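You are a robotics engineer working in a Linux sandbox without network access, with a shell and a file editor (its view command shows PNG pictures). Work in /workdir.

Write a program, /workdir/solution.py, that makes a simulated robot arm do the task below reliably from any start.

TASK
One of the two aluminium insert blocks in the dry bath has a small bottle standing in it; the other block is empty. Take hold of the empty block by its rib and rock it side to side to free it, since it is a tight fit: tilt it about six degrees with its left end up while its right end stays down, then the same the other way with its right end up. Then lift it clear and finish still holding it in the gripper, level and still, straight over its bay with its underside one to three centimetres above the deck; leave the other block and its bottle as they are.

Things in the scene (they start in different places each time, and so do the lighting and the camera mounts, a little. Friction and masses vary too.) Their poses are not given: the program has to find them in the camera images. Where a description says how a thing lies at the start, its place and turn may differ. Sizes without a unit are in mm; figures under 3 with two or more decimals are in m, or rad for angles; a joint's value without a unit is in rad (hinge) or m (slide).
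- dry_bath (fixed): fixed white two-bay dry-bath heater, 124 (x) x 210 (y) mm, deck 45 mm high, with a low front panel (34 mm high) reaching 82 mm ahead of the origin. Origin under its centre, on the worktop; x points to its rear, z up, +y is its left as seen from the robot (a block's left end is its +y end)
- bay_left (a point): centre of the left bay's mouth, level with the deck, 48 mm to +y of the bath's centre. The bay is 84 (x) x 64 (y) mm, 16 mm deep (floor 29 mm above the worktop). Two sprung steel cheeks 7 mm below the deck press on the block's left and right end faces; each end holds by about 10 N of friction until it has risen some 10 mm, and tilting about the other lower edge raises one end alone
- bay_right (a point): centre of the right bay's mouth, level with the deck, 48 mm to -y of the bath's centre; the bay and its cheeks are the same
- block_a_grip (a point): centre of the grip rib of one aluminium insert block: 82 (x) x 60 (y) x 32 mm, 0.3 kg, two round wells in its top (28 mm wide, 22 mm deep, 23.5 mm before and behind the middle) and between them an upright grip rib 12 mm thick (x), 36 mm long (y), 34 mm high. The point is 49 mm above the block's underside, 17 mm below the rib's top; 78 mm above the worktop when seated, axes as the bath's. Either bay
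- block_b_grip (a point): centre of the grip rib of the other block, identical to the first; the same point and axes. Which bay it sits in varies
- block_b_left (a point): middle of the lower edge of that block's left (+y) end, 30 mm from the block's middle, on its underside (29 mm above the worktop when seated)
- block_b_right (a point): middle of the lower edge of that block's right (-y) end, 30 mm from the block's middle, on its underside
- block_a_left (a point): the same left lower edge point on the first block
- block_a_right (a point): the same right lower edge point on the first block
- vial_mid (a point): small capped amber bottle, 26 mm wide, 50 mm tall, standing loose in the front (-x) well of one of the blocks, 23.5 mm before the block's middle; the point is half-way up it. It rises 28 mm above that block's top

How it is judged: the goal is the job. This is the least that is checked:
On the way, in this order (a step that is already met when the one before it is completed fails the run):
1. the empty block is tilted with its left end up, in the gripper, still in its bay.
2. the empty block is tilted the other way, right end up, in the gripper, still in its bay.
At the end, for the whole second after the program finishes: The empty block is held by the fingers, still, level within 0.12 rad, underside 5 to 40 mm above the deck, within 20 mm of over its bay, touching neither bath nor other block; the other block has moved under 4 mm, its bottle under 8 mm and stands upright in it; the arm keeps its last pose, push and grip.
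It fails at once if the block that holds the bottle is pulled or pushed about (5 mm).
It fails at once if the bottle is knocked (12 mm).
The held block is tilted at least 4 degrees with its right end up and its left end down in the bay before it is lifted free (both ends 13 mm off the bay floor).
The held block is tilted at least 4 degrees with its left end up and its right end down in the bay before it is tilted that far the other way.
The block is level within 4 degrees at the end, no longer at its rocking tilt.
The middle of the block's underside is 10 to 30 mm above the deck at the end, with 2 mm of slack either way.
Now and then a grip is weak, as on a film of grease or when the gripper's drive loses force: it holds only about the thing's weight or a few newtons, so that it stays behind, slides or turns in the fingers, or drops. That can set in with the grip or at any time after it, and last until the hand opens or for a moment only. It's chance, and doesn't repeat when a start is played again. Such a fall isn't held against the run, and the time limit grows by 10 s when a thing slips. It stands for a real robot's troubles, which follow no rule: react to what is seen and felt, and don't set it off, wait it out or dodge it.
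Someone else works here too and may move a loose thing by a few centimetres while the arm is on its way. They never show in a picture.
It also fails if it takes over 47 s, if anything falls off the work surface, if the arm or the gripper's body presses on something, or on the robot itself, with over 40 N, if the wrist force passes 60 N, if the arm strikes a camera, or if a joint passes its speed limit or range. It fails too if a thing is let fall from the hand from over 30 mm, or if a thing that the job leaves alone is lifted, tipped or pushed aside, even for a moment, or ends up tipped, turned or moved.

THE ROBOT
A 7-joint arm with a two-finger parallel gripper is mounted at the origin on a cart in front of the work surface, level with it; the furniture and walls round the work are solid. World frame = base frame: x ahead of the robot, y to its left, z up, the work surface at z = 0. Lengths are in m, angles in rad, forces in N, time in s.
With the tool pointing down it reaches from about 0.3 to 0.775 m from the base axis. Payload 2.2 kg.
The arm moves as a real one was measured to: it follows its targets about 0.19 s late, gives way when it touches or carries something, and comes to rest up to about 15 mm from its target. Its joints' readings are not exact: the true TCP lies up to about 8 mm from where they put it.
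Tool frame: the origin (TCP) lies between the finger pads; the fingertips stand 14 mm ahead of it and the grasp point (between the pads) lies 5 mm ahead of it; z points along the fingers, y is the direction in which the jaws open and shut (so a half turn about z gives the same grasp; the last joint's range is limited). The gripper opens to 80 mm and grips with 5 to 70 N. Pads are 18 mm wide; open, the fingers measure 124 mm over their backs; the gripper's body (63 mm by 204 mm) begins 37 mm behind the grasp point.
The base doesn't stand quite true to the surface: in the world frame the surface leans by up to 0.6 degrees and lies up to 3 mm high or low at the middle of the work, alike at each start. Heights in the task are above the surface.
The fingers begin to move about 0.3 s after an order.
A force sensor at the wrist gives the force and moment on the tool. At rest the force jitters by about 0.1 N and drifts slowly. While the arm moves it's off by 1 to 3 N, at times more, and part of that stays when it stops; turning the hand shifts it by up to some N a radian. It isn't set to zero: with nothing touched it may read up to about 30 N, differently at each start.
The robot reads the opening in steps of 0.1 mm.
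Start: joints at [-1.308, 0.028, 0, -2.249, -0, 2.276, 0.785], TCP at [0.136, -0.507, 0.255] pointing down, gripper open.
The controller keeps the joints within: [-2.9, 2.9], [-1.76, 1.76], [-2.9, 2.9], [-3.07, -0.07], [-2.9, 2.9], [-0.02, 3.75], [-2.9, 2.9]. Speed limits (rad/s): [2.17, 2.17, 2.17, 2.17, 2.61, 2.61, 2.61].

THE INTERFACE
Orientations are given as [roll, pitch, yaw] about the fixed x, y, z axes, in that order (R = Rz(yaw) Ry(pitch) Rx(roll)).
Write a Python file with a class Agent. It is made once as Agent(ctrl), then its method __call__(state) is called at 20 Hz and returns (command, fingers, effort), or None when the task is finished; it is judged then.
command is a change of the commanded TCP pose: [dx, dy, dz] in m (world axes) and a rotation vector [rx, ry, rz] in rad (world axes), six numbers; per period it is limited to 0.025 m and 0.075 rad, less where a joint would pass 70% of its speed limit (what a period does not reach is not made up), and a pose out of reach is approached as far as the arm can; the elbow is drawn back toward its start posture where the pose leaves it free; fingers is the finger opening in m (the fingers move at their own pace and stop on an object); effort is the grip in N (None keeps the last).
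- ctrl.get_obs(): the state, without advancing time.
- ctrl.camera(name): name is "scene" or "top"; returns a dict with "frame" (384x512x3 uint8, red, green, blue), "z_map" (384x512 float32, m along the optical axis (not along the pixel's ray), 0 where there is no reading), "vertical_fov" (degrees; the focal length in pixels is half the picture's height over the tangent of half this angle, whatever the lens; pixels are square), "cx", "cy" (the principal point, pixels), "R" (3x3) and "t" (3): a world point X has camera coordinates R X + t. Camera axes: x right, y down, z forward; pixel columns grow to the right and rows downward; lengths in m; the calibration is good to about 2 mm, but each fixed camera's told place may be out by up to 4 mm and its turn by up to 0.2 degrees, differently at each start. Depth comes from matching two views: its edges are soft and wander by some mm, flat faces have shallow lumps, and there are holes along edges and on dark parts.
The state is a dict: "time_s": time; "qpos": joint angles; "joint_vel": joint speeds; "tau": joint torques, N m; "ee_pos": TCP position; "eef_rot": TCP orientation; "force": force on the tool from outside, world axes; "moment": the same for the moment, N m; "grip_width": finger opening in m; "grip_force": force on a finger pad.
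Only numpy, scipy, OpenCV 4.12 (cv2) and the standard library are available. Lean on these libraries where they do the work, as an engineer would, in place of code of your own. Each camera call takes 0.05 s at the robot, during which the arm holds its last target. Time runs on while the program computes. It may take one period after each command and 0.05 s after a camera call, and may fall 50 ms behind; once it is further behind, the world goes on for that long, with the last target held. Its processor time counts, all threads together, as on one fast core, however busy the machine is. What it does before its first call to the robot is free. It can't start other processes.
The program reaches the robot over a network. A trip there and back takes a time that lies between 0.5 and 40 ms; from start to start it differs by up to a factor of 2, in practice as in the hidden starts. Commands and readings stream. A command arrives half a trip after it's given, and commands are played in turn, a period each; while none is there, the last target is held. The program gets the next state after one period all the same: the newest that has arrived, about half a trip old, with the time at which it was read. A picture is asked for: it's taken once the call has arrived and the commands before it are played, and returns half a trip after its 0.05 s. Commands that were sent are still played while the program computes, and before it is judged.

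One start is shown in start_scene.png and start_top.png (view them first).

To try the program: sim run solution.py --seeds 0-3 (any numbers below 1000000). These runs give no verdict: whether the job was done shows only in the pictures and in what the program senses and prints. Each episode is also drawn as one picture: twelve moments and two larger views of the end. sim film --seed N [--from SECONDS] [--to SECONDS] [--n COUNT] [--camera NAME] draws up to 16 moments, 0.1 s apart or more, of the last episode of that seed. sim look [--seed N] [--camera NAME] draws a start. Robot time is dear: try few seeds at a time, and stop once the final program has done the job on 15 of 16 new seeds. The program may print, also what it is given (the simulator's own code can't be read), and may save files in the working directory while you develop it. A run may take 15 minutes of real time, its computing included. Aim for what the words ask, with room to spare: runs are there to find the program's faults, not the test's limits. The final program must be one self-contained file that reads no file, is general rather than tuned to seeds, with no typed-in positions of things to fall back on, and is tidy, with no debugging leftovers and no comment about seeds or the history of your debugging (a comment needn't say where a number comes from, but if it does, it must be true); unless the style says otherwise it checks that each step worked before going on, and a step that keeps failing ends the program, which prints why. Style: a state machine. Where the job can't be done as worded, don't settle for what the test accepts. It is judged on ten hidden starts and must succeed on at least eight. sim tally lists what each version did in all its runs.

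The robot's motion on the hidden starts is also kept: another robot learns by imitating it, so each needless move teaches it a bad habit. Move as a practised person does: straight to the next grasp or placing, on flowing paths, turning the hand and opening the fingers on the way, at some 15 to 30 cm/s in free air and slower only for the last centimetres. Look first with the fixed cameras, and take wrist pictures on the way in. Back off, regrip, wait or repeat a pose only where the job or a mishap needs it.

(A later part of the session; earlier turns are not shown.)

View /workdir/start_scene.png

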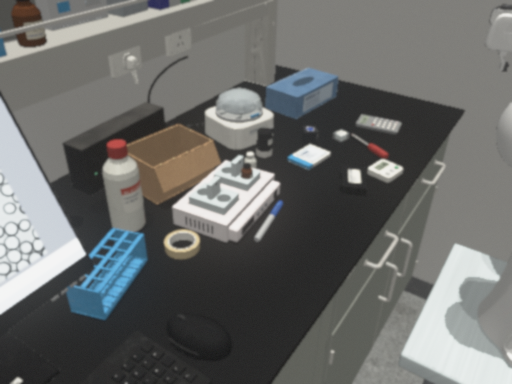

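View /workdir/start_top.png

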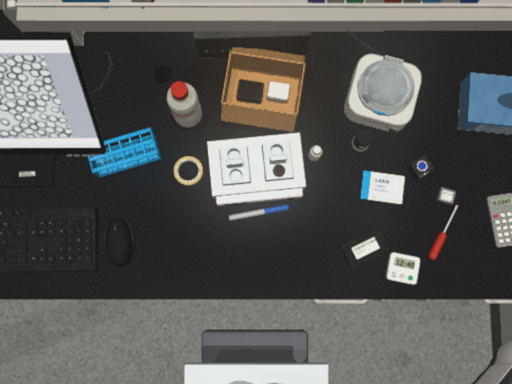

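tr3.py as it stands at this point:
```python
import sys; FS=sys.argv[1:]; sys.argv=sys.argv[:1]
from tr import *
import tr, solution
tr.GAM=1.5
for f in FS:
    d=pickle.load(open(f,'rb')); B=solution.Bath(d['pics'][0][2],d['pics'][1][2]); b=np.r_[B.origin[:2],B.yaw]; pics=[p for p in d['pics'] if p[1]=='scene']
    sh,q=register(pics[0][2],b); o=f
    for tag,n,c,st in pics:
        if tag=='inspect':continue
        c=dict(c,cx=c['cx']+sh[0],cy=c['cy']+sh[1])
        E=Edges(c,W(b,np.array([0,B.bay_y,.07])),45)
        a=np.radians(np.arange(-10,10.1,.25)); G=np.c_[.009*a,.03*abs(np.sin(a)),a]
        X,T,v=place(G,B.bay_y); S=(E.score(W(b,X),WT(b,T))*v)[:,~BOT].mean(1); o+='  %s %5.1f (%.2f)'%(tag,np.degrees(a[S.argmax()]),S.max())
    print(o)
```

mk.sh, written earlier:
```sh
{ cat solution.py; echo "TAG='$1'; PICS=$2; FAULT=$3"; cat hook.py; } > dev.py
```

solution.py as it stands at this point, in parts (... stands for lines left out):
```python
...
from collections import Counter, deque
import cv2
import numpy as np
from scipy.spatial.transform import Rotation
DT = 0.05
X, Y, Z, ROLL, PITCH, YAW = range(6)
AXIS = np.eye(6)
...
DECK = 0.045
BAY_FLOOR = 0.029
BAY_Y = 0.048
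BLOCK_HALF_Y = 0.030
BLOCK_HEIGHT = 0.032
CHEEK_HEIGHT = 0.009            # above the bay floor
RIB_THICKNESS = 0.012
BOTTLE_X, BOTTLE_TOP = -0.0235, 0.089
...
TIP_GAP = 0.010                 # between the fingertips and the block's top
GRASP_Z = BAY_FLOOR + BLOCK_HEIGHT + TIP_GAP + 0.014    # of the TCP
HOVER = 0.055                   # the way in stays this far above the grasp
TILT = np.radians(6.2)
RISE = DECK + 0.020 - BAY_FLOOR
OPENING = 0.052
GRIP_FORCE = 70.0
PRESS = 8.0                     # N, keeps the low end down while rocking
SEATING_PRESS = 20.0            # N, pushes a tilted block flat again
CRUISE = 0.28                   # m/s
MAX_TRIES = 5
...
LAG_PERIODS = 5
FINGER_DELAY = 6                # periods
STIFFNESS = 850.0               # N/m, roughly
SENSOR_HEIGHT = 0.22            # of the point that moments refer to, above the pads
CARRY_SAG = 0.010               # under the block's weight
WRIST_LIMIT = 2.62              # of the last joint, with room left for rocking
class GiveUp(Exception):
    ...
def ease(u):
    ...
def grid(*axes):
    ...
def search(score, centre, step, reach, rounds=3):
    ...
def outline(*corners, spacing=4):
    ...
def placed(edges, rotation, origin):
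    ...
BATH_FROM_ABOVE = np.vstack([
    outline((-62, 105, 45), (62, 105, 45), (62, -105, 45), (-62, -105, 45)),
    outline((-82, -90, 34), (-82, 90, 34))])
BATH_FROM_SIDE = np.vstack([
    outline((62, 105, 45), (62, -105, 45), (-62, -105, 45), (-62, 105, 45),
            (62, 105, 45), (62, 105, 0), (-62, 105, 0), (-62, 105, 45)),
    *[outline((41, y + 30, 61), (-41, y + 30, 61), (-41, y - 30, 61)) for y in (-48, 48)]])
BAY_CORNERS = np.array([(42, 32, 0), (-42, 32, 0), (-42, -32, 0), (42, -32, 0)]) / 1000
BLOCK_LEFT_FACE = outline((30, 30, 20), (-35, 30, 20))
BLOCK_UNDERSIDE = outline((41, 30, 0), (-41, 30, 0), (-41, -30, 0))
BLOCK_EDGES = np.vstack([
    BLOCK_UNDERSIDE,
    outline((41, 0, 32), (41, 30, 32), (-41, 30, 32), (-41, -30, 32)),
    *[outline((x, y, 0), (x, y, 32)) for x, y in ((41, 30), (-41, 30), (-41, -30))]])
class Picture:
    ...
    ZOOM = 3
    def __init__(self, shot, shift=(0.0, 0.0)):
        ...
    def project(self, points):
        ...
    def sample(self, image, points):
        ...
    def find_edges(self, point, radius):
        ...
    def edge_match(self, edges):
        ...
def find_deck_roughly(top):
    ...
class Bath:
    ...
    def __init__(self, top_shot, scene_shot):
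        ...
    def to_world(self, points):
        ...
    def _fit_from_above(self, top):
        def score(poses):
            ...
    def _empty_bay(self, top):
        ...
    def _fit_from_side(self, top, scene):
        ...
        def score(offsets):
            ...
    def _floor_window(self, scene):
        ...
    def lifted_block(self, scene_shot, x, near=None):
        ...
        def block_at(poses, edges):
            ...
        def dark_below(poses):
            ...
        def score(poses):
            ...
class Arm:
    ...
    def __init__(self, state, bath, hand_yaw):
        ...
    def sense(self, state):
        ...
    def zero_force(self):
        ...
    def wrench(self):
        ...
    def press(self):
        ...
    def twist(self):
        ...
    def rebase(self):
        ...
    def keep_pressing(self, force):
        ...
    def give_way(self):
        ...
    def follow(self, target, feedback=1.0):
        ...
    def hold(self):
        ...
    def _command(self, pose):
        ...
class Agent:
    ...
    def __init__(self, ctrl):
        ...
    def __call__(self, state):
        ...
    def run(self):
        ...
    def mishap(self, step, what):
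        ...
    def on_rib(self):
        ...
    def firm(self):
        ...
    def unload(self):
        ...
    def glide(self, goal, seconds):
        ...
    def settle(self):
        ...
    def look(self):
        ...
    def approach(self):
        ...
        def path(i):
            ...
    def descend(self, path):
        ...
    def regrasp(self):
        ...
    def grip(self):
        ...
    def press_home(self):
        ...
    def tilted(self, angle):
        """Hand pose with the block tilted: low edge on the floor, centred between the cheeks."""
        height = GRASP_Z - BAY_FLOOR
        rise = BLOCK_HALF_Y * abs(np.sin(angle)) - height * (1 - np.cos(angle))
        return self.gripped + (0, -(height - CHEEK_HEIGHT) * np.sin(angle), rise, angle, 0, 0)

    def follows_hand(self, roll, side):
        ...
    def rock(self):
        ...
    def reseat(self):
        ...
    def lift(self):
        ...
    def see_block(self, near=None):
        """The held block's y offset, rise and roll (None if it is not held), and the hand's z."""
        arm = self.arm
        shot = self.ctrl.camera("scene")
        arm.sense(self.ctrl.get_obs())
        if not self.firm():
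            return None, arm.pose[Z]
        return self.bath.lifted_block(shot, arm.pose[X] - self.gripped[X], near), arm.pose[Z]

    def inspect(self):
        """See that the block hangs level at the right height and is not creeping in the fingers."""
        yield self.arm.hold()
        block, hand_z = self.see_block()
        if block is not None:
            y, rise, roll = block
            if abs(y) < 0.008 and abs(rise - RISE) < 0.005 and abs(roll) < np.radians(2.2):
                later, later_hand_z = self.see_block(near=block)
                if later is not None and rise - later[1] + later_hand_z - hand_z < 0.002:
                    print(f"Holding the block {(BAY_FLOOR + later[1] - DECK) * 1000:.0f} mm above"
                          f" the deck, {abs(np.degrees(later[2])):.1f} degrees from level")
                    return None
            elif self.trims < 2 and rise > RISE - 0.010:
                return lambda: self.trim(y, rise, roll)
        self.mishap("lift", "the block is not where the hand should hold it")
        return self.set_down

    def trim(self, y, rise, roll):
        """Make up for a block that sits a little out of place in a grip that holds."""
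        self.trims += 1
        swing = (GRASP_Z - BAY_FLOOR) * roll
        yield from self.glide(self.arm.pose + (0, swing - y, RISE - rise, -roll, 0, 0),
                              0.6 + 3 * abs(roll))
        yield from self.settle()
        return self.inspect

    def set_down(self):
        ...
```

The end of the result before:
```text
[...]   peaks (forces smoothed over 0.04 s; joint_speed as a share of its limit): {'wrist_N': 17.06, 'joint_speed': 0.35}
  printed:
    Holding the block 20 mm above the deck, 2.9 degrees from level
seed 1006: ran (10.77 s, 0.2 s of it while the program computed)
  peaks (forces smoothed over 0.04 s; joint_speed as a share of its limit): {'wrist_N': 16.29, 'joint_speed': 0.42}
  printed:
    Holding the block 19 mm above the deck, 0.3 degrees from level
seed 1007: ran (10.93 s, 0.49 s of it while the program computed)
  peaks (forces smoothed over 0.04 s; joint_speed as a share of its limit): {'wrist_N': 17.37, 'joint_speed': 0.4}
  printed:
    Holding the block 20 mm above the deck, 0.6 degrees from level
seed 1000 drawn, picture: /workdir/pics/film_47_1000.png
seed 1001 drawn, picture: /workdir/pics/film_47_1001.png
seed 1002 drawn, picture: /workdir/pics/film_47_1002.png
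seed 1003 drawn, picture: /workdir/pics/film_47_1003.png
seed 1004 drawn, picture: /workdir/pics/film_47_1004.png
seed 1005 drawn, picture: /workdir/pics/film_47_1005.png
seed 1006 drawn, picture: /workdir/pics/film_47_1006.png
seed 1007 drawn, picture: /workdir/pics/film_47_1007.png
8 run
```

```bash
cd /workdir; sh mk.sh h False None; sim run dev.py --seeds 1005; cat > t5.py <<'E'
import pickle,glob,sys
from solution import *
import solution
f=glob.glob('log/h_*')[0]; d=pickle.load(open(f,'rb')); B=Bath(d['pics'][0][2],d['pics'][1][2]); c=d['pics'][-1][2]; l=d['L'][-1]; x=(l['pose']-l['g'])[0]
for dx in(-.002,-.001,0,.001,.002): print(dx,(B.lifted_block(c,x+dx)*[1e3,1e3,57.3]).round(1))
S=Picture(c,B.scene_shift); o=(S.project(B.to_world(np.array([0,B.bay_y,.075])))-34).astype(int)
im=cv2.resize(c['frame'][o[1]:o[1]+68,o[0]:o[0]+68,::-1],None,fx=12,fy=12,interpolation=cv2.INTER_CUBIC); T=[im.copy()]
p=B.lifted_block(c,x)
for p,col in((p,(0,0,255)),([l['pose'][1]-l['g'][1],l['pose'][2]-l['g'][2],0],(0,255,0))):
    for u in S.project(placed(BLOCK_EDGES,B.rotation*Rotation.from_euler('x',p[2]),B.to_world(np.array([x,B.bay_y+p[0],BAY_FLOOR+p[1]])))[:,:3]): cv2.circle(im,((u-o+.5)*12).astype(int),2,col,-1)
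cv2.imwrite('a.png',np.hstack(T+[im]))
E
python t5.py
```

View /workdir/a.png

```text
seed 1005: ran (12.7 s, 0.21 s of it while the program computed)
  peaks (forces smoothed over 0.04 s; joint_speed as a share of its limit): {'wrist_N': 17.2, 'joint_speed': 0.35}
  printed:
    Holding the block 21 mm above the deck, 0.0 degrees from level
    Tmin 0.22 /workdir/log/h_445_16.pkl {'approach': 71, 'grip': 12, 'press_home': 7, 'rock': 54, 'lift': 31, 'inspect': 2, 'trim': 21, 'x': 1} dz -0.7..0.3 roll -6.2..6.3 end [-2.6 -0.9 36.1  2.5 -0.4 -0.6] dx 2.8 q7 2.52 gfmin 70 [[-1.1, 35.0, -2.5], [0.3, 36.5, 0.0], [1.1, 37.0, 0.0]]
    after: max speed 0.1 mm/s, moved 0.0 mm
seed 1005 drawn, picture: /workdir/pics/film_48_1005.png
1 run
-0.002 [ 5.8 40.7  0. ]
-0.001 [ 3.3 38.8  0. ]
0 [ 1.1 37.   0. ]
0.001 [-1.4 35.2  0. ]
0.002 [-3.3 33.7  0. ]
```

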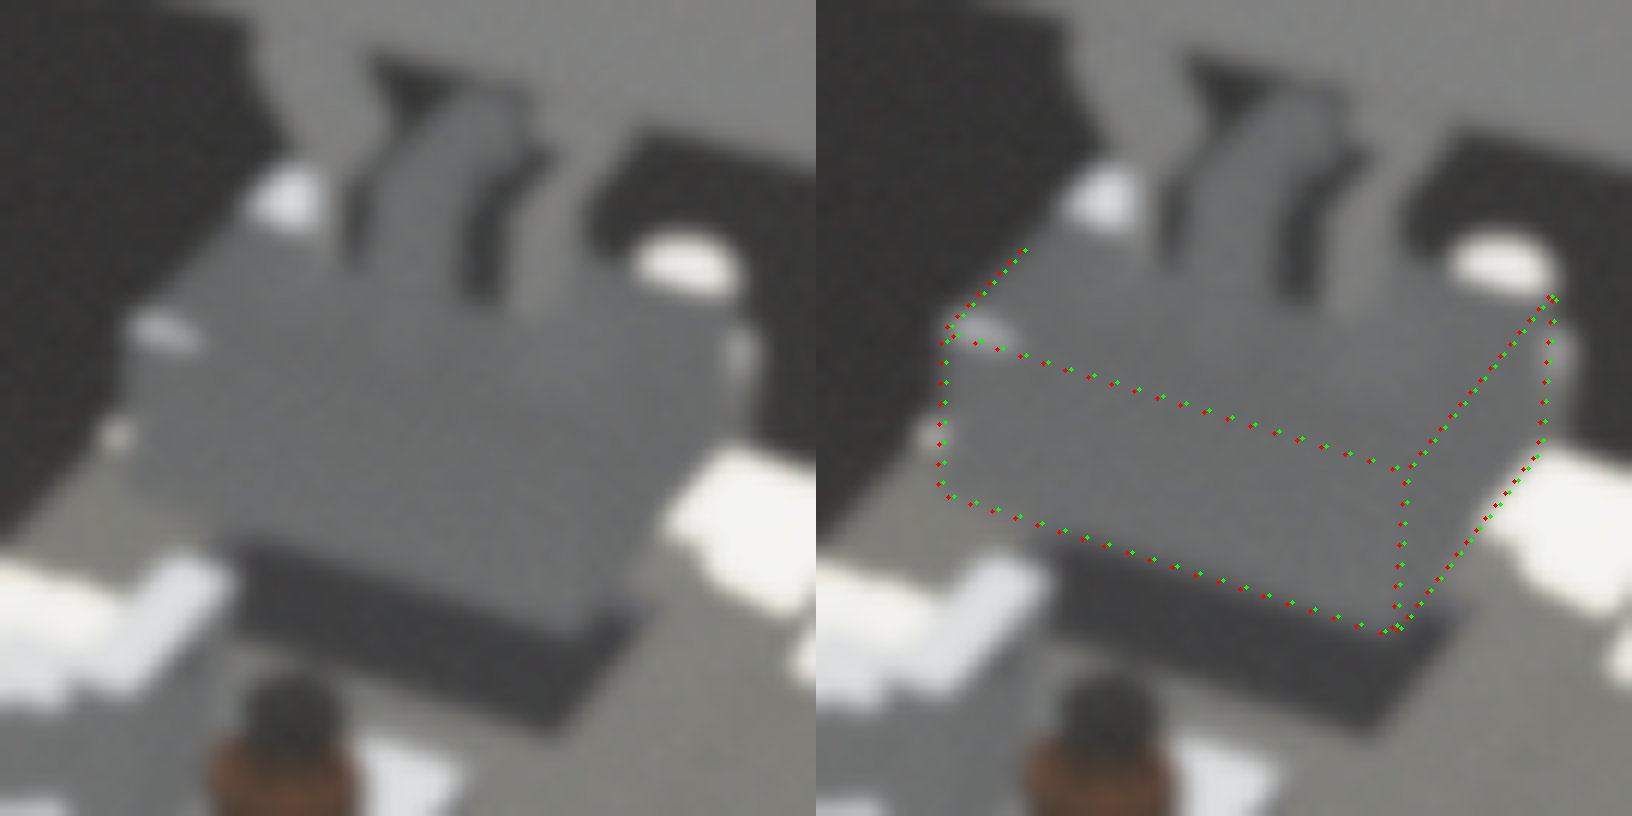

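```bash
cd /workdir; cat > t6.py <<'E'
import pickle,glob,sys
from solution import *
f=glob.glob('log/h_*')[0]; d=pickle.load(open(f,'rb')); B=Bath(d['pics'][0][2],d['pics'][1][2]); T=[]
for k in (2,3):
  c=d['pics'][k][2]; l=[l for l in d['L'] if l['t']<=d['pics'][k][3]['time_s']][-1]; e=l['pose']-l['g']; x=e[0]
  S=Picture(c,B.scene_shift); o=(S.project(B.to_world(np.array([0,B.bay_y,.075])))-34).astype(int)
  fr=c['frame'][o[1]:o[1]+68,o[0]:o[0]+68,::-1].astype(float); im=cv2.resize(np.clip((fr-np.median(fr[30:45,25:45],(0,1)))*7+128,0,255).astype('u1'),None,fx=12,fy=12,interpolation=cv2.INTER_CUBIC)
  p=B.lifted_block(c,x); print(p,e)
  for p,col in((p,(0,0,255)),([e[1]+.055*e[3],e[2],e[3]],(0,255,0))):
    for u in S.project(placed(BLOCK_EDGES,B.rotation*Rotation.from_euler('x',p[2]),B.to_world(np.array([x,B.bay_y+p[0],BAY_FLOOR+p[1]])))[:,:3]): cv2.circle(im,((u-o+.5)*12).astype(int),2,col,-1)
  T.append(im)
cv2.imwrite('a.png',np.hstack(T))
E
python t6.py; cat > t7.py <<'E'
import pickle,glob,sys,os
import solution
from solution import *
if not os.path.exists('set.pkl'):
  S=[]
  for f in sorted(glob.glob('log/[abch]_*')):
    d=pickle.load(open(f,'rb')); B=Bath(d['pics'][0][2],d['pics'][1][2])
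    for tag,n,c,st in d['pics'][2:]:
        l=[l for l in d['L'] if l['t']<=st['time_s']][-1]
        R=B.rotation.inv(); p=R.apply(st['ee_pos']-B.origin); e=l['pose']-l['g']; e[:3]=p-l['g'][:3]
        if e[2]>.03: S.append((f,B,c,e))
  pickle.dump(S,open('set.pkl','wb'))
S=pickle.load(open('set.pkl','rb'))
for k in (0,.055):
  E=np.array([(B.lifted_block(c,e[0]-k*e[4])-[e[1]+.055*e[3],e[2],e[3]])*[1e3,1e3,57.3] for f,B,c,e in S]); print(len(E),k,E.mean(0).round(2),E.std(0).round(2),abs(E).max(0).round(2))
print(E[:,2].round(1))
E
python t7.py
```

View /workdir/a.png

```text
[-0.00111111  0.035      -0.04444444] [-0.00125623  0.00029759  0.03512005 -0.00046142 -0.0049341  -0.00748933]
[0.00055556 0.03666667 0.        ] [-0.0026326  -0.00093261  0.03606474  0.04303318 -0.00616644 -0.00963494]
27 0 [-0.64 -0.41 -0.62] [0.94 0.78 0.82] [3.46 2.34 2.52]
27 0.055 [-0.88 -0.62 -0.56] [0.82 0.63 0.77] [3.46 2.34 2.47]
[ 0.2 -0.  -1.  -0.1 -0.4 -0.2 -1.   0.6 -1.  -1.3 -0.3 -0.6  0.  -1.6
  0.1 -0.8 -0.1  0.2  0.1  0.1 -0.6 -0.3 -0.6  0.  -1.6 -2.5 -2.5]
```

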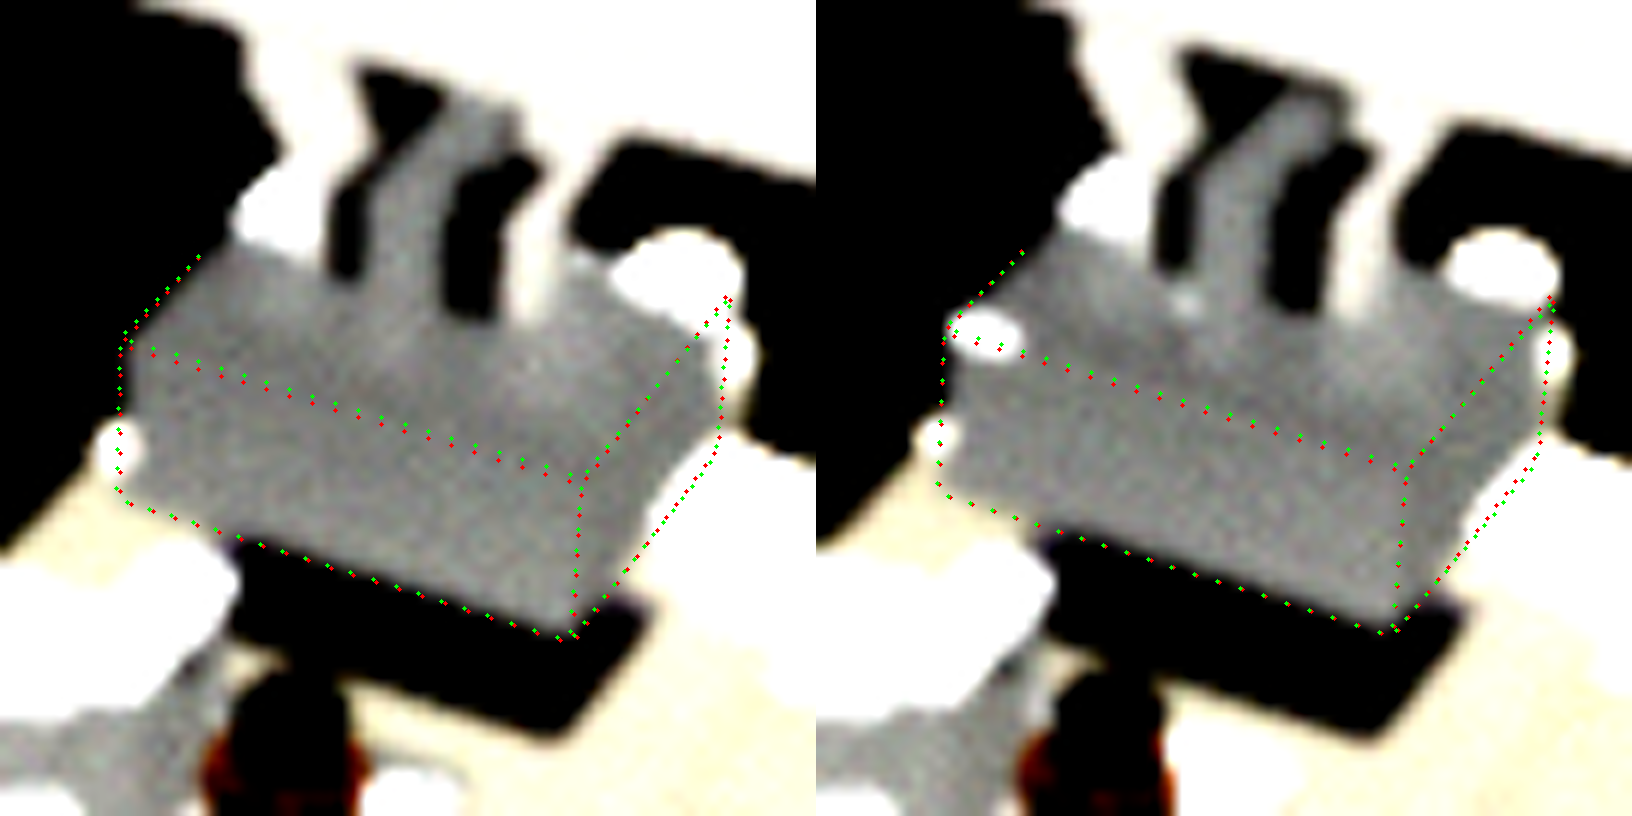

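```bash
cd /workdir; cat > t8.py <<'E'
import pickle
import solution
from solution import *
S=pickle.load(open('set.pkl','rb')); base=solution.BLOCK_EDGES
V={'base':[],'right_front':[outline((-41,-30,32),(-20,-30,32))],'right_both':[outline((-41,-30,32),(-20,-30,32)),outline((41,0,32),(41,-16,32))],
'rib':[outline((6,18,32),(6,18,62)),outline((-6,18,32),(-6,18,62))],
'right+rib':[outline((-41,-30,32),(-20,-30,32)),outline((6,18,32),(6,18,62)),outline((-6,18,32),(-6,18,62))]}
for n,x in V.items():
  solution.BLOCK_EDGES=np.vstack([base]+x)
  E=np.array([(B.lifted_block(c,e[0]-.055*e[4])-[e[1]+.055*e[3],e[2],e[3]])*[1e3,1e3,57.3] for f,B,c,e in S]); print(n,E.mean(0).round(2),E.std(0).round(2),abs(E).max(0).round(2),E[-3:,2].round(1))
E
python t8.py
```

```text
base [-0.88 -0.62 -0.56] [0.82 0.63 0.77] [3.46 2.34 2.47] [-1.6 -2.5 -2.5]
right_front [-0.76 -0.8  -0.09] [0.95 0.77 1.63] [4.02 2.59 5.46] [-1.6 -1.5 -1.5]
right_both [-0.77 -0.65 -0.39] [0.81 0.64 1.22] [3.46 2.27 5.15] [-1.6 -1.5 -1.5]
rib [-0.75 -1.02  0.42] [1.03 0.71 1.81] [3.74 2.5  4.72] [-1.6 -2.5 -2.5]
right+rib [-0.7  -1.07  0.55] [1.06 0.73 1.88] [4.02 2.59 5.46] [-1.6 -1.5 -1.5]
```

```bash
cd /workdir; python - <<'E'
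s=open('solution.py').read()
def rep(a,b):
    global s
    assert s.count(a)==1,a
    s=s.replace(a,b)
rep('''        return self.bath.lifted_block(shot, arm.pose[X] - self.gripped[X], near), arm.pose[Z]
''','''        moved = arm.pose - self.gripped
        return self.bath.lifted_block(shot, moved[X] - HANG * moved[PITCH], near), arm.pose[Z]
''')
rep("HOVER =","HANG = GRASP_Z - BAY_FLOOR      # of the block's underside below the TCP\nHOVER =")
rep('''        height = GRASP_Z - BAY_FLOOR
        rise = BLOCK_HALF_Y * abs(np.sin(angle)) - height * (1 - np.cos(angle))
        return self.gripped + (0, -(height - CHEEK_HEIGHT)''','''        rise = BLOCK_HALF_Y * abs(np.sin(angle)) - HANG * (1 - np.cos(angle))
        return self.gripped + (0, -(HANG - CHEEK_HEIGHT)''')
rep('''        swing = (GRASP_Z - BAY_FLOOR) * roll
        yield from self.glide(self.arm.pose + (0, swing - y, RISE - rise, -roll, 0, 0),
                              0.6 + 3 * abs(roll))''','''        goal = self.arm.pose + (0, HANG * roll - y, RISE - rise, -roll, 0, 0)
        yield from self.glide(goal, 0.6 + 3 * abs(roll))''')
rep('''            if abs(y) < 0.008 and abs(rise - RISE) < 0.005 and abs(roll) < np.radians(2.2):
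''','''            # A block that has not slid is as level as the hand, which is surer than the picture.
            slid = self.tries["lift"] > 0 or abs(hand_z - self.gripped[Z] - rise) > 0.003
            level = abs(roll) < np.radians(2.2 if slid else 3.0)
            if level and abs(y) < 0.008 and abs(rise - RISE) < 0.005:
''')
open('solution.py','w').write(s)
E
sim run solution.py --seeds 2000-2007 | grep -v drawn; sim run solution.py --seeds 2008-2015 | grep -v drawn
```

```text
seed 2000: ran (10.89 s, 0.25 s of it while the program computed)
  peaks (forces smoothed over 0.04 s; joint_speed as a share of its limit): {'wrist_N': 14.25, 'joint_speed': 0.37}
  printed:
    Holding the block 19 mm above the deck, 0.0 degrees from level
seed 2001: ran (11.19 s, 0.32 s of it while the program computed)
  peaks (forces smoothed over 0.04 s; joint_speed as a share of its limit): {'wrist_N': 13.78, 'joint_speed': 0.33}
  printed:
    Holding the block 19 mm above the deck, 0.0 degrees from level
seed 2002: ran (14.2 s, 0.33 s of it while the program computed)
  peaks (forces smoothed over 0.04 s; joint_speed as a share of its limit): {'wrist_N': 26.29, 'joint_speed': 0.28}
  printed:
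    rock: the rib slipped in the fingers; trying again
    Holding the block 19 mm above the deck, 1.0 degrees from level
seed 2003: ran (10.94 s, 0.27 s of it while the program computed)
  peaks (forces smoothed over 0.04 s; joint_speed as a share of its limit): {'wrist_N': 14.24, 'joint_speed': 0.3}
  printed:
    Holding the block 18 mm above the deck, 0.6 degrees from level
seed 2004: ran (10.61 s, 0.14 s of it while the program computed)
  peaks (forces smoothed over 0.04 s; joint_speed as a share of its limit): {'wrist_N': 17.93, 'joint_speed': 0.36}
  printed:
    Holding the block 19 mm above the deck, 2.2 degrees from level
seed 2005: ran (10.72 s, 0.19 s of it while the program computed)
  peaks (forces smoothed over 0.04 s; joint_speed as a share of its limit): {'wrist_N': 14.76, 'joint_speed': 0.29}
  printed:
    Holding the block 17 mm above the deck, 1.9 degrees from level
seed 2006: ran (10.98 s, 0.2 s of it while the program computed)
  peaks (forces smoothed over 0.04 s; joint_speed as a share of its limit): {'wrist_N': 14.68, 'joint_speed': 0.37}
  printed:
    Holding the block 18 mm above the deck, 0.0 degrees from level
seed 2007: ran (10.61 s, 0.12 s of it while the program computed)
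  peaks (forces smoothed over 0.04 s; joint_speed as a share of its limit): {'wrist_N': 16.1, 'joint_speed': 0.36}
  printed:
    Holding the block 18 mm above the deck, 0.3 degrees from level
8 run
seed 2008: ran (10.91 s, 0.08 s of it while the program computed)
  peaks (forces smoothed over 0.04 s; joint_speed as a share of its limit): {'wrist_N': 13.63, 'joint_speed': 0.26}
  printed:
    Holding the block 18 mm above the deck, 0.6 degrees from level
seed 2009: ran (10.92 s, 0.19 s of it while the program computed)
  peaks (forces smoothed over 0.04 s; joint_speed as a share of its limit): {'wrist_N': 14.6, 'joint_speed': 0.39}
  printed:
    Holding the block 19 mm above the deck, 2.5 degrees from level
seed 2010: ran (10.96 s, 0.33 s of it while the program computed)
  peaks (forces smoothed over 0.04 s; joint_speed as a share of its limit): {'wrist_N': 13.58, 'joint_speed': 0.37}
  printed:
    Holding the block 19 mm above the deck, 0.3 degrees from level
seed 2011: ran (12.44 s, 0.16 s of it while the program computed)
  peaks (forces smoothed over 0.04 s; joint_speed as a share of its limit): {'wrist_N': 14.19, 'joint_speed': 0.4}
  printed:
    rock: the grip does not hold; trying again
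    Holding the block 20 mm above the deck, 1.9 degrees from level
seed 2012: ran (11.06 s, 0.23 s of it while the program computed)
  peaks (forces smoothed over 0.04 s; joint_speed as a share of its limit): {'wrist_N': 12.32, 'joint_speed': 0.36}
  printed:
    Holding the block 18 mm above the deck, 1.0 degrees from level
seed 2013: ran (10.73 s, 0.06 s of it while the program computed)
  peaks (forces smoothed over 0.04 s; joint_speed as a share of its limit): {'wrist_N': 15.0, 'joint_speed': 0.36}
  printed:
    Holding the block 19 mm above the deck, 0.3 degrees from level
seed 2014: ran (11.91 s, 0.07 s of it while the program computed)
  peaks (forces smoothed over 0.04 s; joint_speed as a share of its limit): {'wrist_N': 11.71, 'joint_speed': 0.32}
  printed:
    rock: the grip does not hold; trying again
    Holding the block 19 mm above the deck, 0.0 degrees from level
seed 2015: ran (10.77 s, 0.24 s of it while the program computed)
  peaks (forces smoothed over 0.04 s; joint_speed as a share of its limit): {'wrist_N': 15.29, 'joint_speed': 0.3}
  printed:
    Holding the block 17 mm above the deck, 0.0 degrees from level
8 run
```

```bash
cd /workdir; sh mk.sh k True None; sim run dev.py --seeds 2004-2005 | grep -E "Tmin|trying"; sim run dev.py --seeds 2009 | grep -E "Tmin|trying"; python tr3.py log/k_*; python - <<'E'
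import pickle,glob,numpy as np,cv2
for f in sorted(glob.glob('log/[chk]_*')):
    L=pickle.load(open(f,'rb'))['L']; R=[l for l in L if l['nm']=='rock']; ro=[l['pose'][3]-l['g'][3] for l in R]
    o=f
    for i in (np.argmax(ro),np.argmin(ro)):
        l=R[i]; e=l['pose']-l['g']; o+='  | roll %.1f rise %.2f dy %.1f pitch %.1f'%(np.degrees(e[3]),e[2]*1e3,e[1]*1e3,np.degrees(e[4]))
    print(o,'Tmax %.2f'%max(abs(l['T']) for l in R))
T=[]
for s in range(2000,2016):
    f=sorted(glob.glob('pics/film_*_%d.png'%s),key=lambda p:int(p.split('_')[1]))[0]; im=cv2.imread(f)[675:,600:][130:350,170:420]; im=cv2.resize(im,None,fx=2,fy=2,interpolation=cv2.INTER_CUBIC); cv2.putText(im,str(s),(5,25),0,.8,(0,255,0),2); T.append(im)
cv2.imwrite('a.png',np.vstack([np.hstack(T[i:i+4]) for i in range(0,16,4)]))
E
```

View /workdir/a.png

```text
    Tmin 0.30 /workdir/log/k_438_-43.pkl {'approach': 73, 'grip': 12, 'press_home': 7, 'rock': 55, 'lift': 31, 'inspect': 1, 'x': 1} dz -0.6..0.5 roll -6.2..6.3 end [-1.3  0.8 35.2 -0.1 -0.2 -0.3] dx 3.4 q7 2.61 gfmin 70 [[-1.4, 34.7, -2.2], [-0.8, 34.8, -1.9]]
    Tmin 0.31 /workdir/log/k_479_-43.pkl {'approach': 70, 'grip': 12, 'press_home': 7, 'rock': 56, 'lift': 33, 'inspect': 1, 'x': 1} dz -0.8..0.7 roll -6.2..6.1 end [-1.1 -0.2 35.1  0.  -0.4 -0.4] dx -0.3 q7 2.18 gfmin 70 [[-4.4, 32.8, -1.9], [-4.2, 33.0, -1.9]]
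    Tmin 0.44 /workdir/log/k_472_-34.pkl {'approach': 75, 'grip': 12, 'press_home': 7, 'rock': 55, 'lift': 33, 'inspect': 1, 'x': 1} dz -0.7..0.3 roll -6.2..6.3 end [ 0.5  1.2 35.6 -0.  -0.1 -0.3] dx 5.9 q7 2.72 gfmin 69 [[-1.9, 34.8, -2.9], [-1.4, 34.8, -2.2]]
log/k_438_-43.pkl  x   0.0 (0.34)  left   5.2 (0.28)  right   8.0 (0.21)  x   1.8 (0.20)  x   1.8 (0.19)
log/k_472_-34.pkl  x   0.0 (0.31)  left   5.2 (0.23)  right  -5.8 (0.16)  x   2.0 (0.14)  x   2.0 (0.14)
log/k_479_-43.pkl  x  -2.5 (0.25)  left   5.8 (0.22)  right  -6.5 (0.27)  x   2.2 (0.13)  x   2.0 (0.13)
log/c_477_-47.pkl  | roll 6.3 rise 3.06 dy -4.9 pitch -0.9  | roll -5.9 rise 2.01 dy 5.2 pitch 0.0 Tmax 0.63
log/c_494_-18.pkl  | roll 6.4 rise 2.52 dy -4.6 pitch -0.1  | roll -5.8 rise 3.19 dy 5.5 pitch -1.5 Tmax 0.61
log/c_496_25.pkl  | roll 6.3 rise 2.78 dy -4.7 pitch -0.0  | roll -5.8 rise 2.52 dy 5.5 pitch -1.3 Tmax 0.61
log/c_498_87.pkl  | roll 6.3 rise 2.74 dy -4.6 pitch 0.3  | roll -5.9 rise 2.74 dy 5.3 pitch -0.7 Tmax 0.72
log/c_508_94.pkl  | roll 6.3 rise 2.78 dy -4.7 pitch 0.3  | roll -5.9 rise 2.69 dy 5.2 pitch -0.7 Tmax 0.59
log/c_516_-12.pkl  | roll 6.3 rise 2.10 dy -4.9 pitch 0.5  | roll -5.8 rise 3.06 dy 5.4 pitch -1.1 Tmax 0.46
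log/c_520_16.pkl  | roll 6.3 rise 2.62 dy -4.9 pitch -0.7  | roll -5.7 rise 2.51 dy 5.3 pitch -0.7 Tmax 0.56
log/c_585_66.pkl  | roll 6.2 rise 3.15 dy -4.9 pitch -1.4  | roll -5.7 rise 1.86 dy 5.3 pitch -0.7 Tmax 0.56
log/h_445_16.pkl  | roll 6.3 rise 2.53 dy -4.8 pitch -1.2  | roll -5.7 rise 2.84 dy 5.2 pitch -0.8 Tmax 0.58
log/k_438_-43.pkl  | roll 6.3 rise 2.82 dy -4.8 pitch -0.8  | roll -5.8 rise 2.49 dy 5.4 pitch -1.2 Tmax 0.54
log/k_472_-34.pkl  | roll 6.3 rise 2.61 dy -4.9 pitch 0.4  | roll -5.8 rise 2.72 dy 5.3 pitch -1.1 Tmax 0.68
log/k_479_-43.pkl  | roll 6.1 rise 3.47 dy -4.7 pitch -1.9  | roll -5.7 rise 1.91 dy 5.2 pitch -0.7 Tmax 0.57
```

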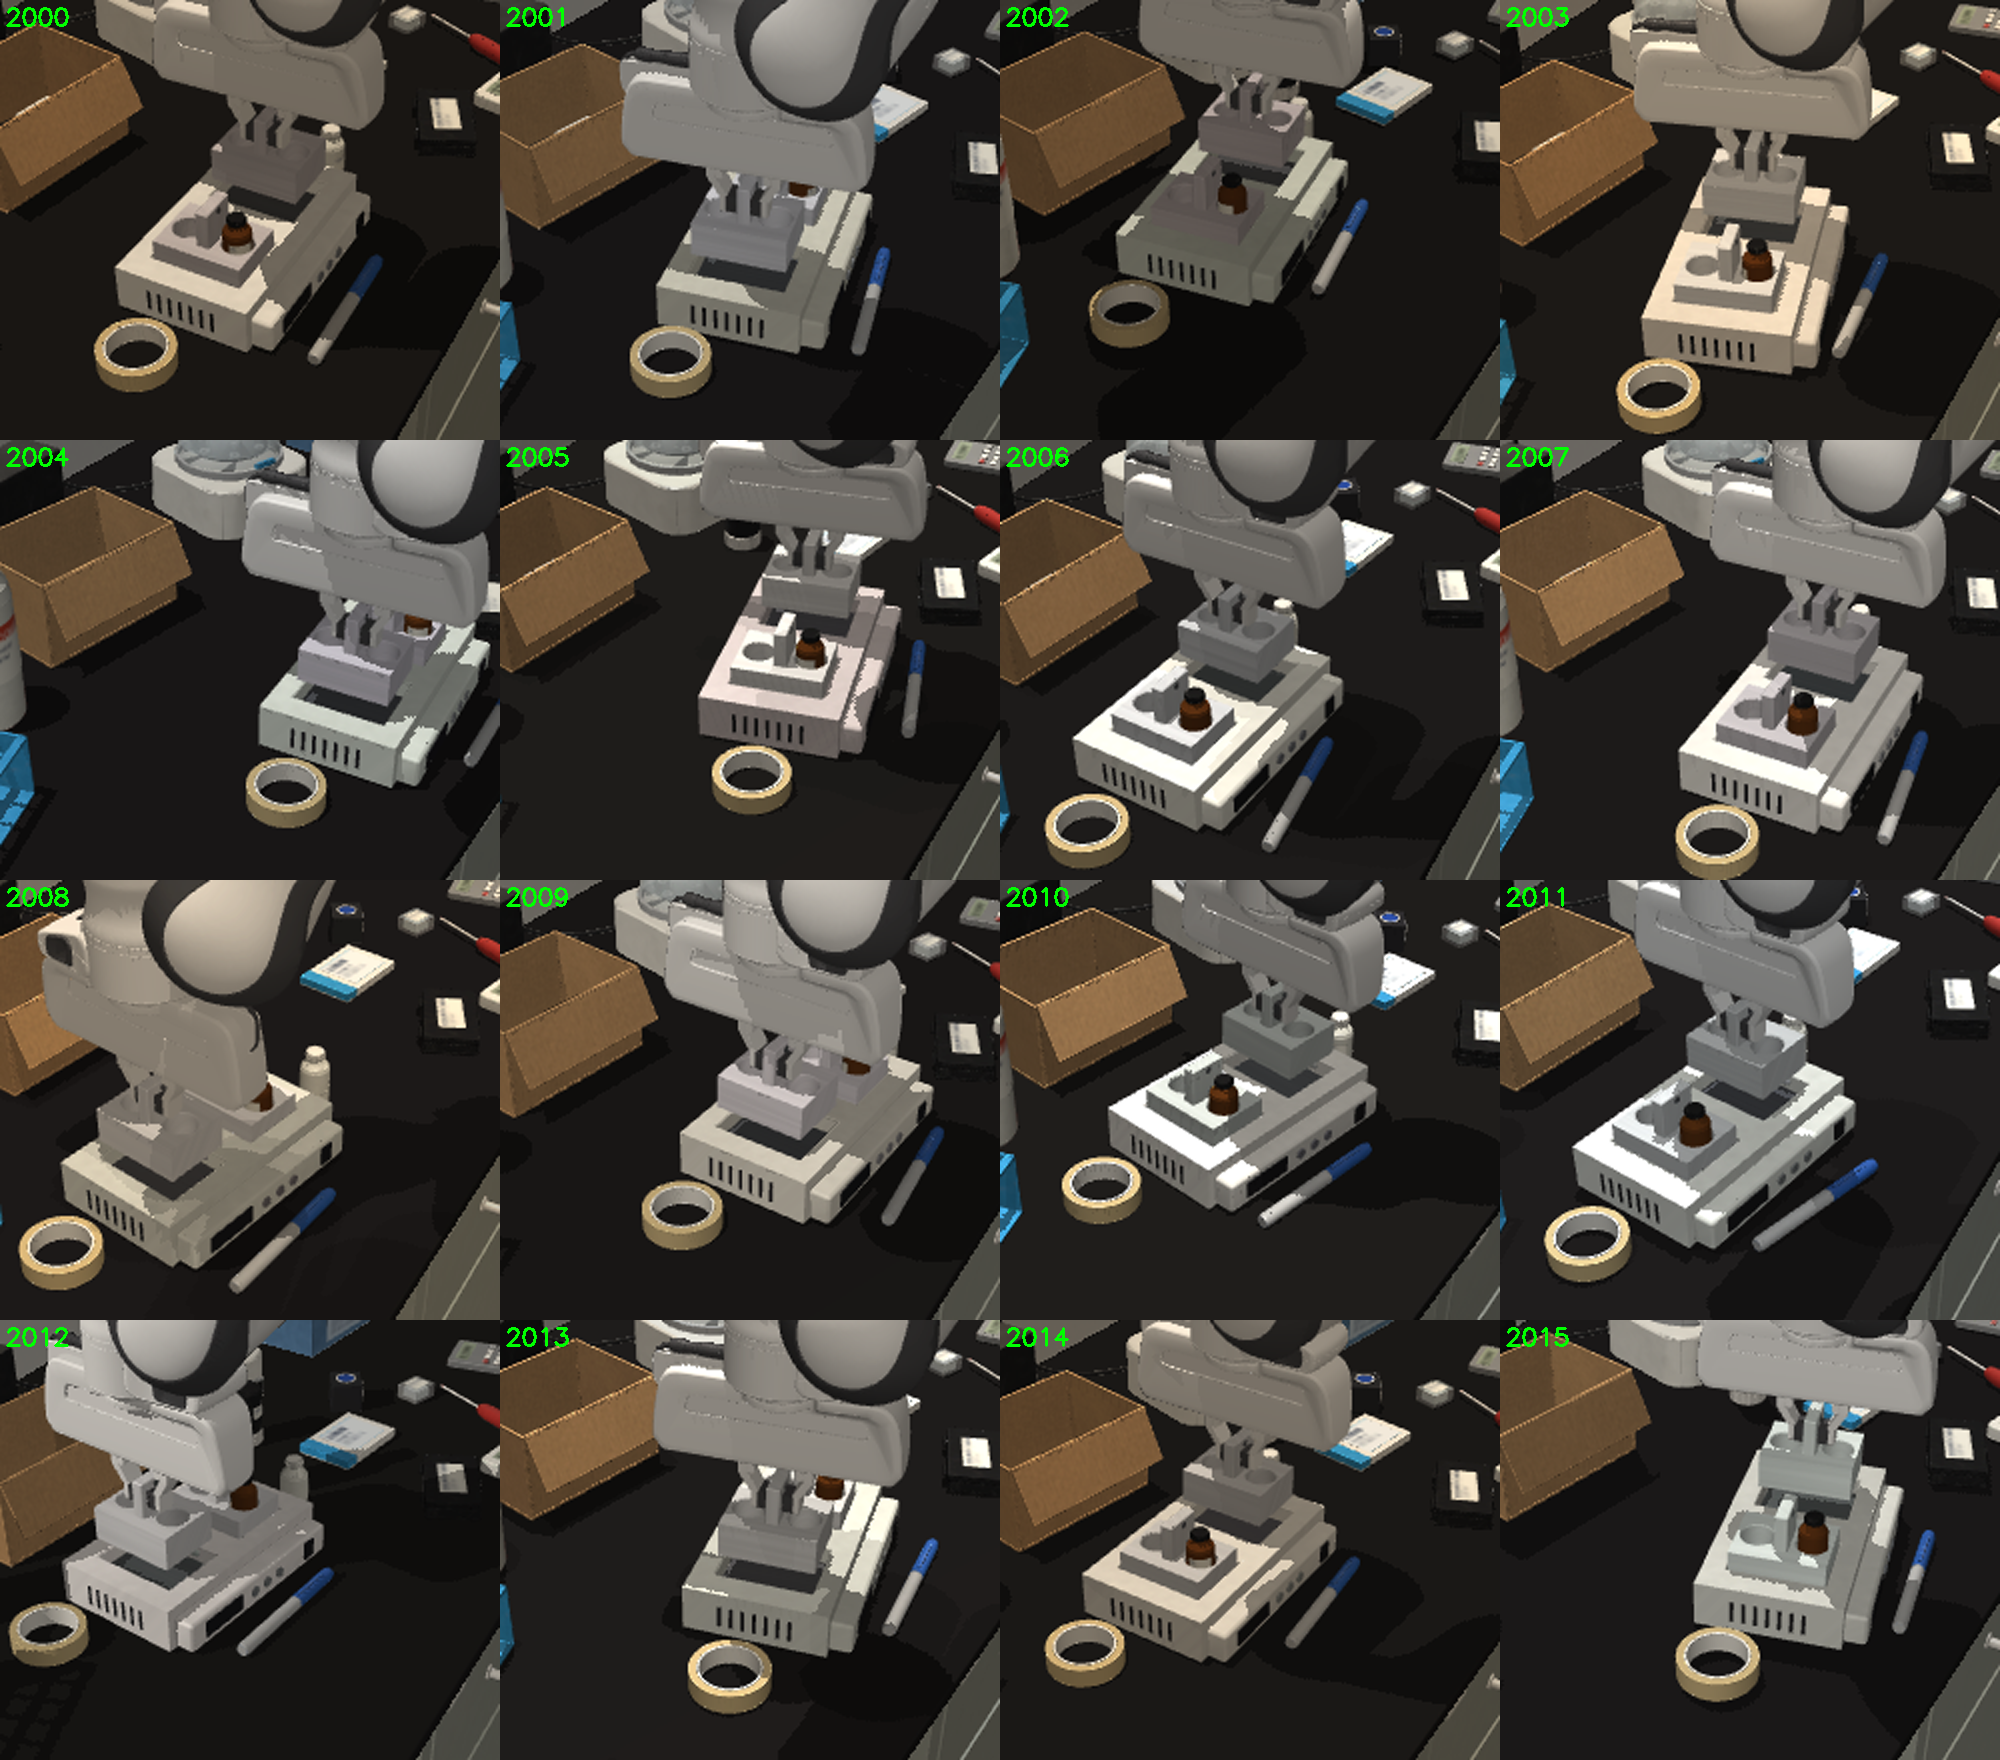

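```bash
cd /workdir; mkdir -p scratch; for f in *.py *.sh *.pkl a.png b.png o1 o2 data log looks; do [ "$f" != solution.py ] && mv $f scratch/; done; rm -rf __pycache__; grep -nE "dbg|seed|open\(|pickle" solution.py; awk 'length>104' solution.py; tail -n 62 solution.py; sim tally | tail -n 25; ls
```

```text
                arm.give_way()
                if i <= 5:
                    arm.bias[Z] += (carrying_bias + 0.5 * CARRY_SAG - start_bias) / 5
            target = start + (goal - start) * ease(i / 17)
            target[Z] = start[Z] + (goal[Z] - start[Z]) * ease(i / periods)
            clear = 0.5 * (risen > DECK - BAY_FLOOR)
            yield arm.follow(target, np.array([clear, clear, 0.4 if free else 1, 1, clear, 0]))
        self.mishap("lift", "the block is stuck")
        self.tilts_left = [TILT, -TILT]
        return self.set_down

    def see_block(self, near=None):
        """The held block's y offset, rise and roll (None if it is not held), and the hand's z."""
        arm = self.arm
        shot = self.ctrl.camera("scene")
        arm.sense(self.ctrl.get_obs())
        if not self.firm():
            return None, arm.pose[Z]
        moved = arm.pose - self.gripped
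        return self.bath.lifted_block(shot, moved[X] - HANG * moved[PITCH], near), arm.pose[Z]

    def inspect(self):
        """See that the block hangs level at the right height and is not creeping in the fingers."""
        yield self.arm.hold()
        block, hand_z = self.see_block()
        if block is not None:
            y, rise, roll = block
            # A block that has not slid is as level as the hand, which is surer than the picture.
            slid = self.tries["lift"] > 0 or abs(hand_z - self.gripped[Z] - rise) > 0.003
            level = abs(roll) < np.radians(2.2 if slid else 3.0)
            if level and abs(y) < 0.008 and abs(rise - RISE) < 0.005:
                later, later_hand_z = self.see_block(near=block)
                if later is not None and rise - later[1] + later_hand_z - hand_z < 0.002:
                    print(f"Holding the block {(BAY_FLOOR + later[1] - DECK) * 1000:.0f} mm above"
                          f" the deck, {abs(np.degrees(later[2])):.1f} degrees from level")
                    return None
            elif self.trims < 2 and rise > RISE - 0.010:
                return lambda: self.trim(y, rise, roll)
        self.mishap("lift", "the block is not where the hand should hold it")
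        return self.set_down

    def trim(self, y, rise, roll):
        """Make up for a block that sits a little out of place in a grip that holds."""
        self.trims += 1
        goal = self.arm.pose + (0, HANG * roll - y, RISE - rise, -roll, 0, 0)
        yield from self.glide(goal, 0.6 + 3 * abs(roll))
        yield from self.settle()
        return self.inspect

    def set_down(self):
        """Lower the block, if it is still in the fingers, until its bay carries it."""
        arm = self.arm
        self.unload()
        start = arm.target
        for i in range(1, 40):
            if not self.on_rib() or arm.press > 5 or arm.pose[Z] < self.gripped[Z] + 0.003:
                break
            target = start + (self.gripped - start) * ease(i / 12)
            target[Z] = start[Z] + (self.gripped[Z] - start[Z]) * ease(i / 24)
            yield arm.follow(target)
        self.unload()
        return self.regrasp
version 1, grab.py: 8 runs, on seeds 0-7; peak wrist force 0 N, highest fall 0 mm, largest shift of a thing to be left alone 0 mm
version 2, ex.py: 1 runs, on seeds 2; peak wrist force 9 N, highest fall 0 mm, largest shift of a thing to be left alone 0 mm
version 3, ex.py: 4 runs, on seeds 4-7; peak wrist force 10 N, highest fall 0 mm, largest shift of a thing to be left alone 0 mm
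version 4, dev.py: 4 runs, on seeds 4-7; peak wrist force 28 N, highest fall 0 mm, largest shift of a thing to be left alone 0 mm
version 5, dev.py: 5 runs, on seeds 0-4; peak wrist force 13 N, highest fall 0 mm, largest shift of a thing to be left alone 0 mm
version 6, dev.py: 4 runs, on seeds 0-3; peak wrist force 28 N, highest fall 1 mm, largest shift of a thing to be left alone 0 mm
version 7, dev.py: 8 runs, on seeds 10-17; peak wrist force 27 N, highest fall 0 mm, largest shift of a thing to be left alone 0 mm
version 8, dev.py: 5 runs, on seeds 10-14; peak wrist force 27 N, highest fall 6 mm, largest shift of a thing to be left alone 0 mm
version 9, solution.py: 8 runs, on seeds 1000-1007; peak wrist force 17 N, highest fall 0 mm, largest shift of a thing to be left alone 0 mm
version 10, dev.py: 1 runs, on seeds 1005; peak wrist force 17 N, highest fall 0 mm, largest shift of a thing to be left alone 0 mm
version 11, solution.py as it stands: 16 runs, on seeds 2000-2015; peak wrist force 26 N, highest fall 0 mm, largest shift of a thing to be left alone 0 mm
version 12, dev.py: 3 runs, on seeds 2004-2005,2009; peak wrist force 18 N, highest fall 0 mm, largest shift of a thing to be left alone 0 mm
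pics
scratch
solution.py
start_scene.png
start_top.png
```

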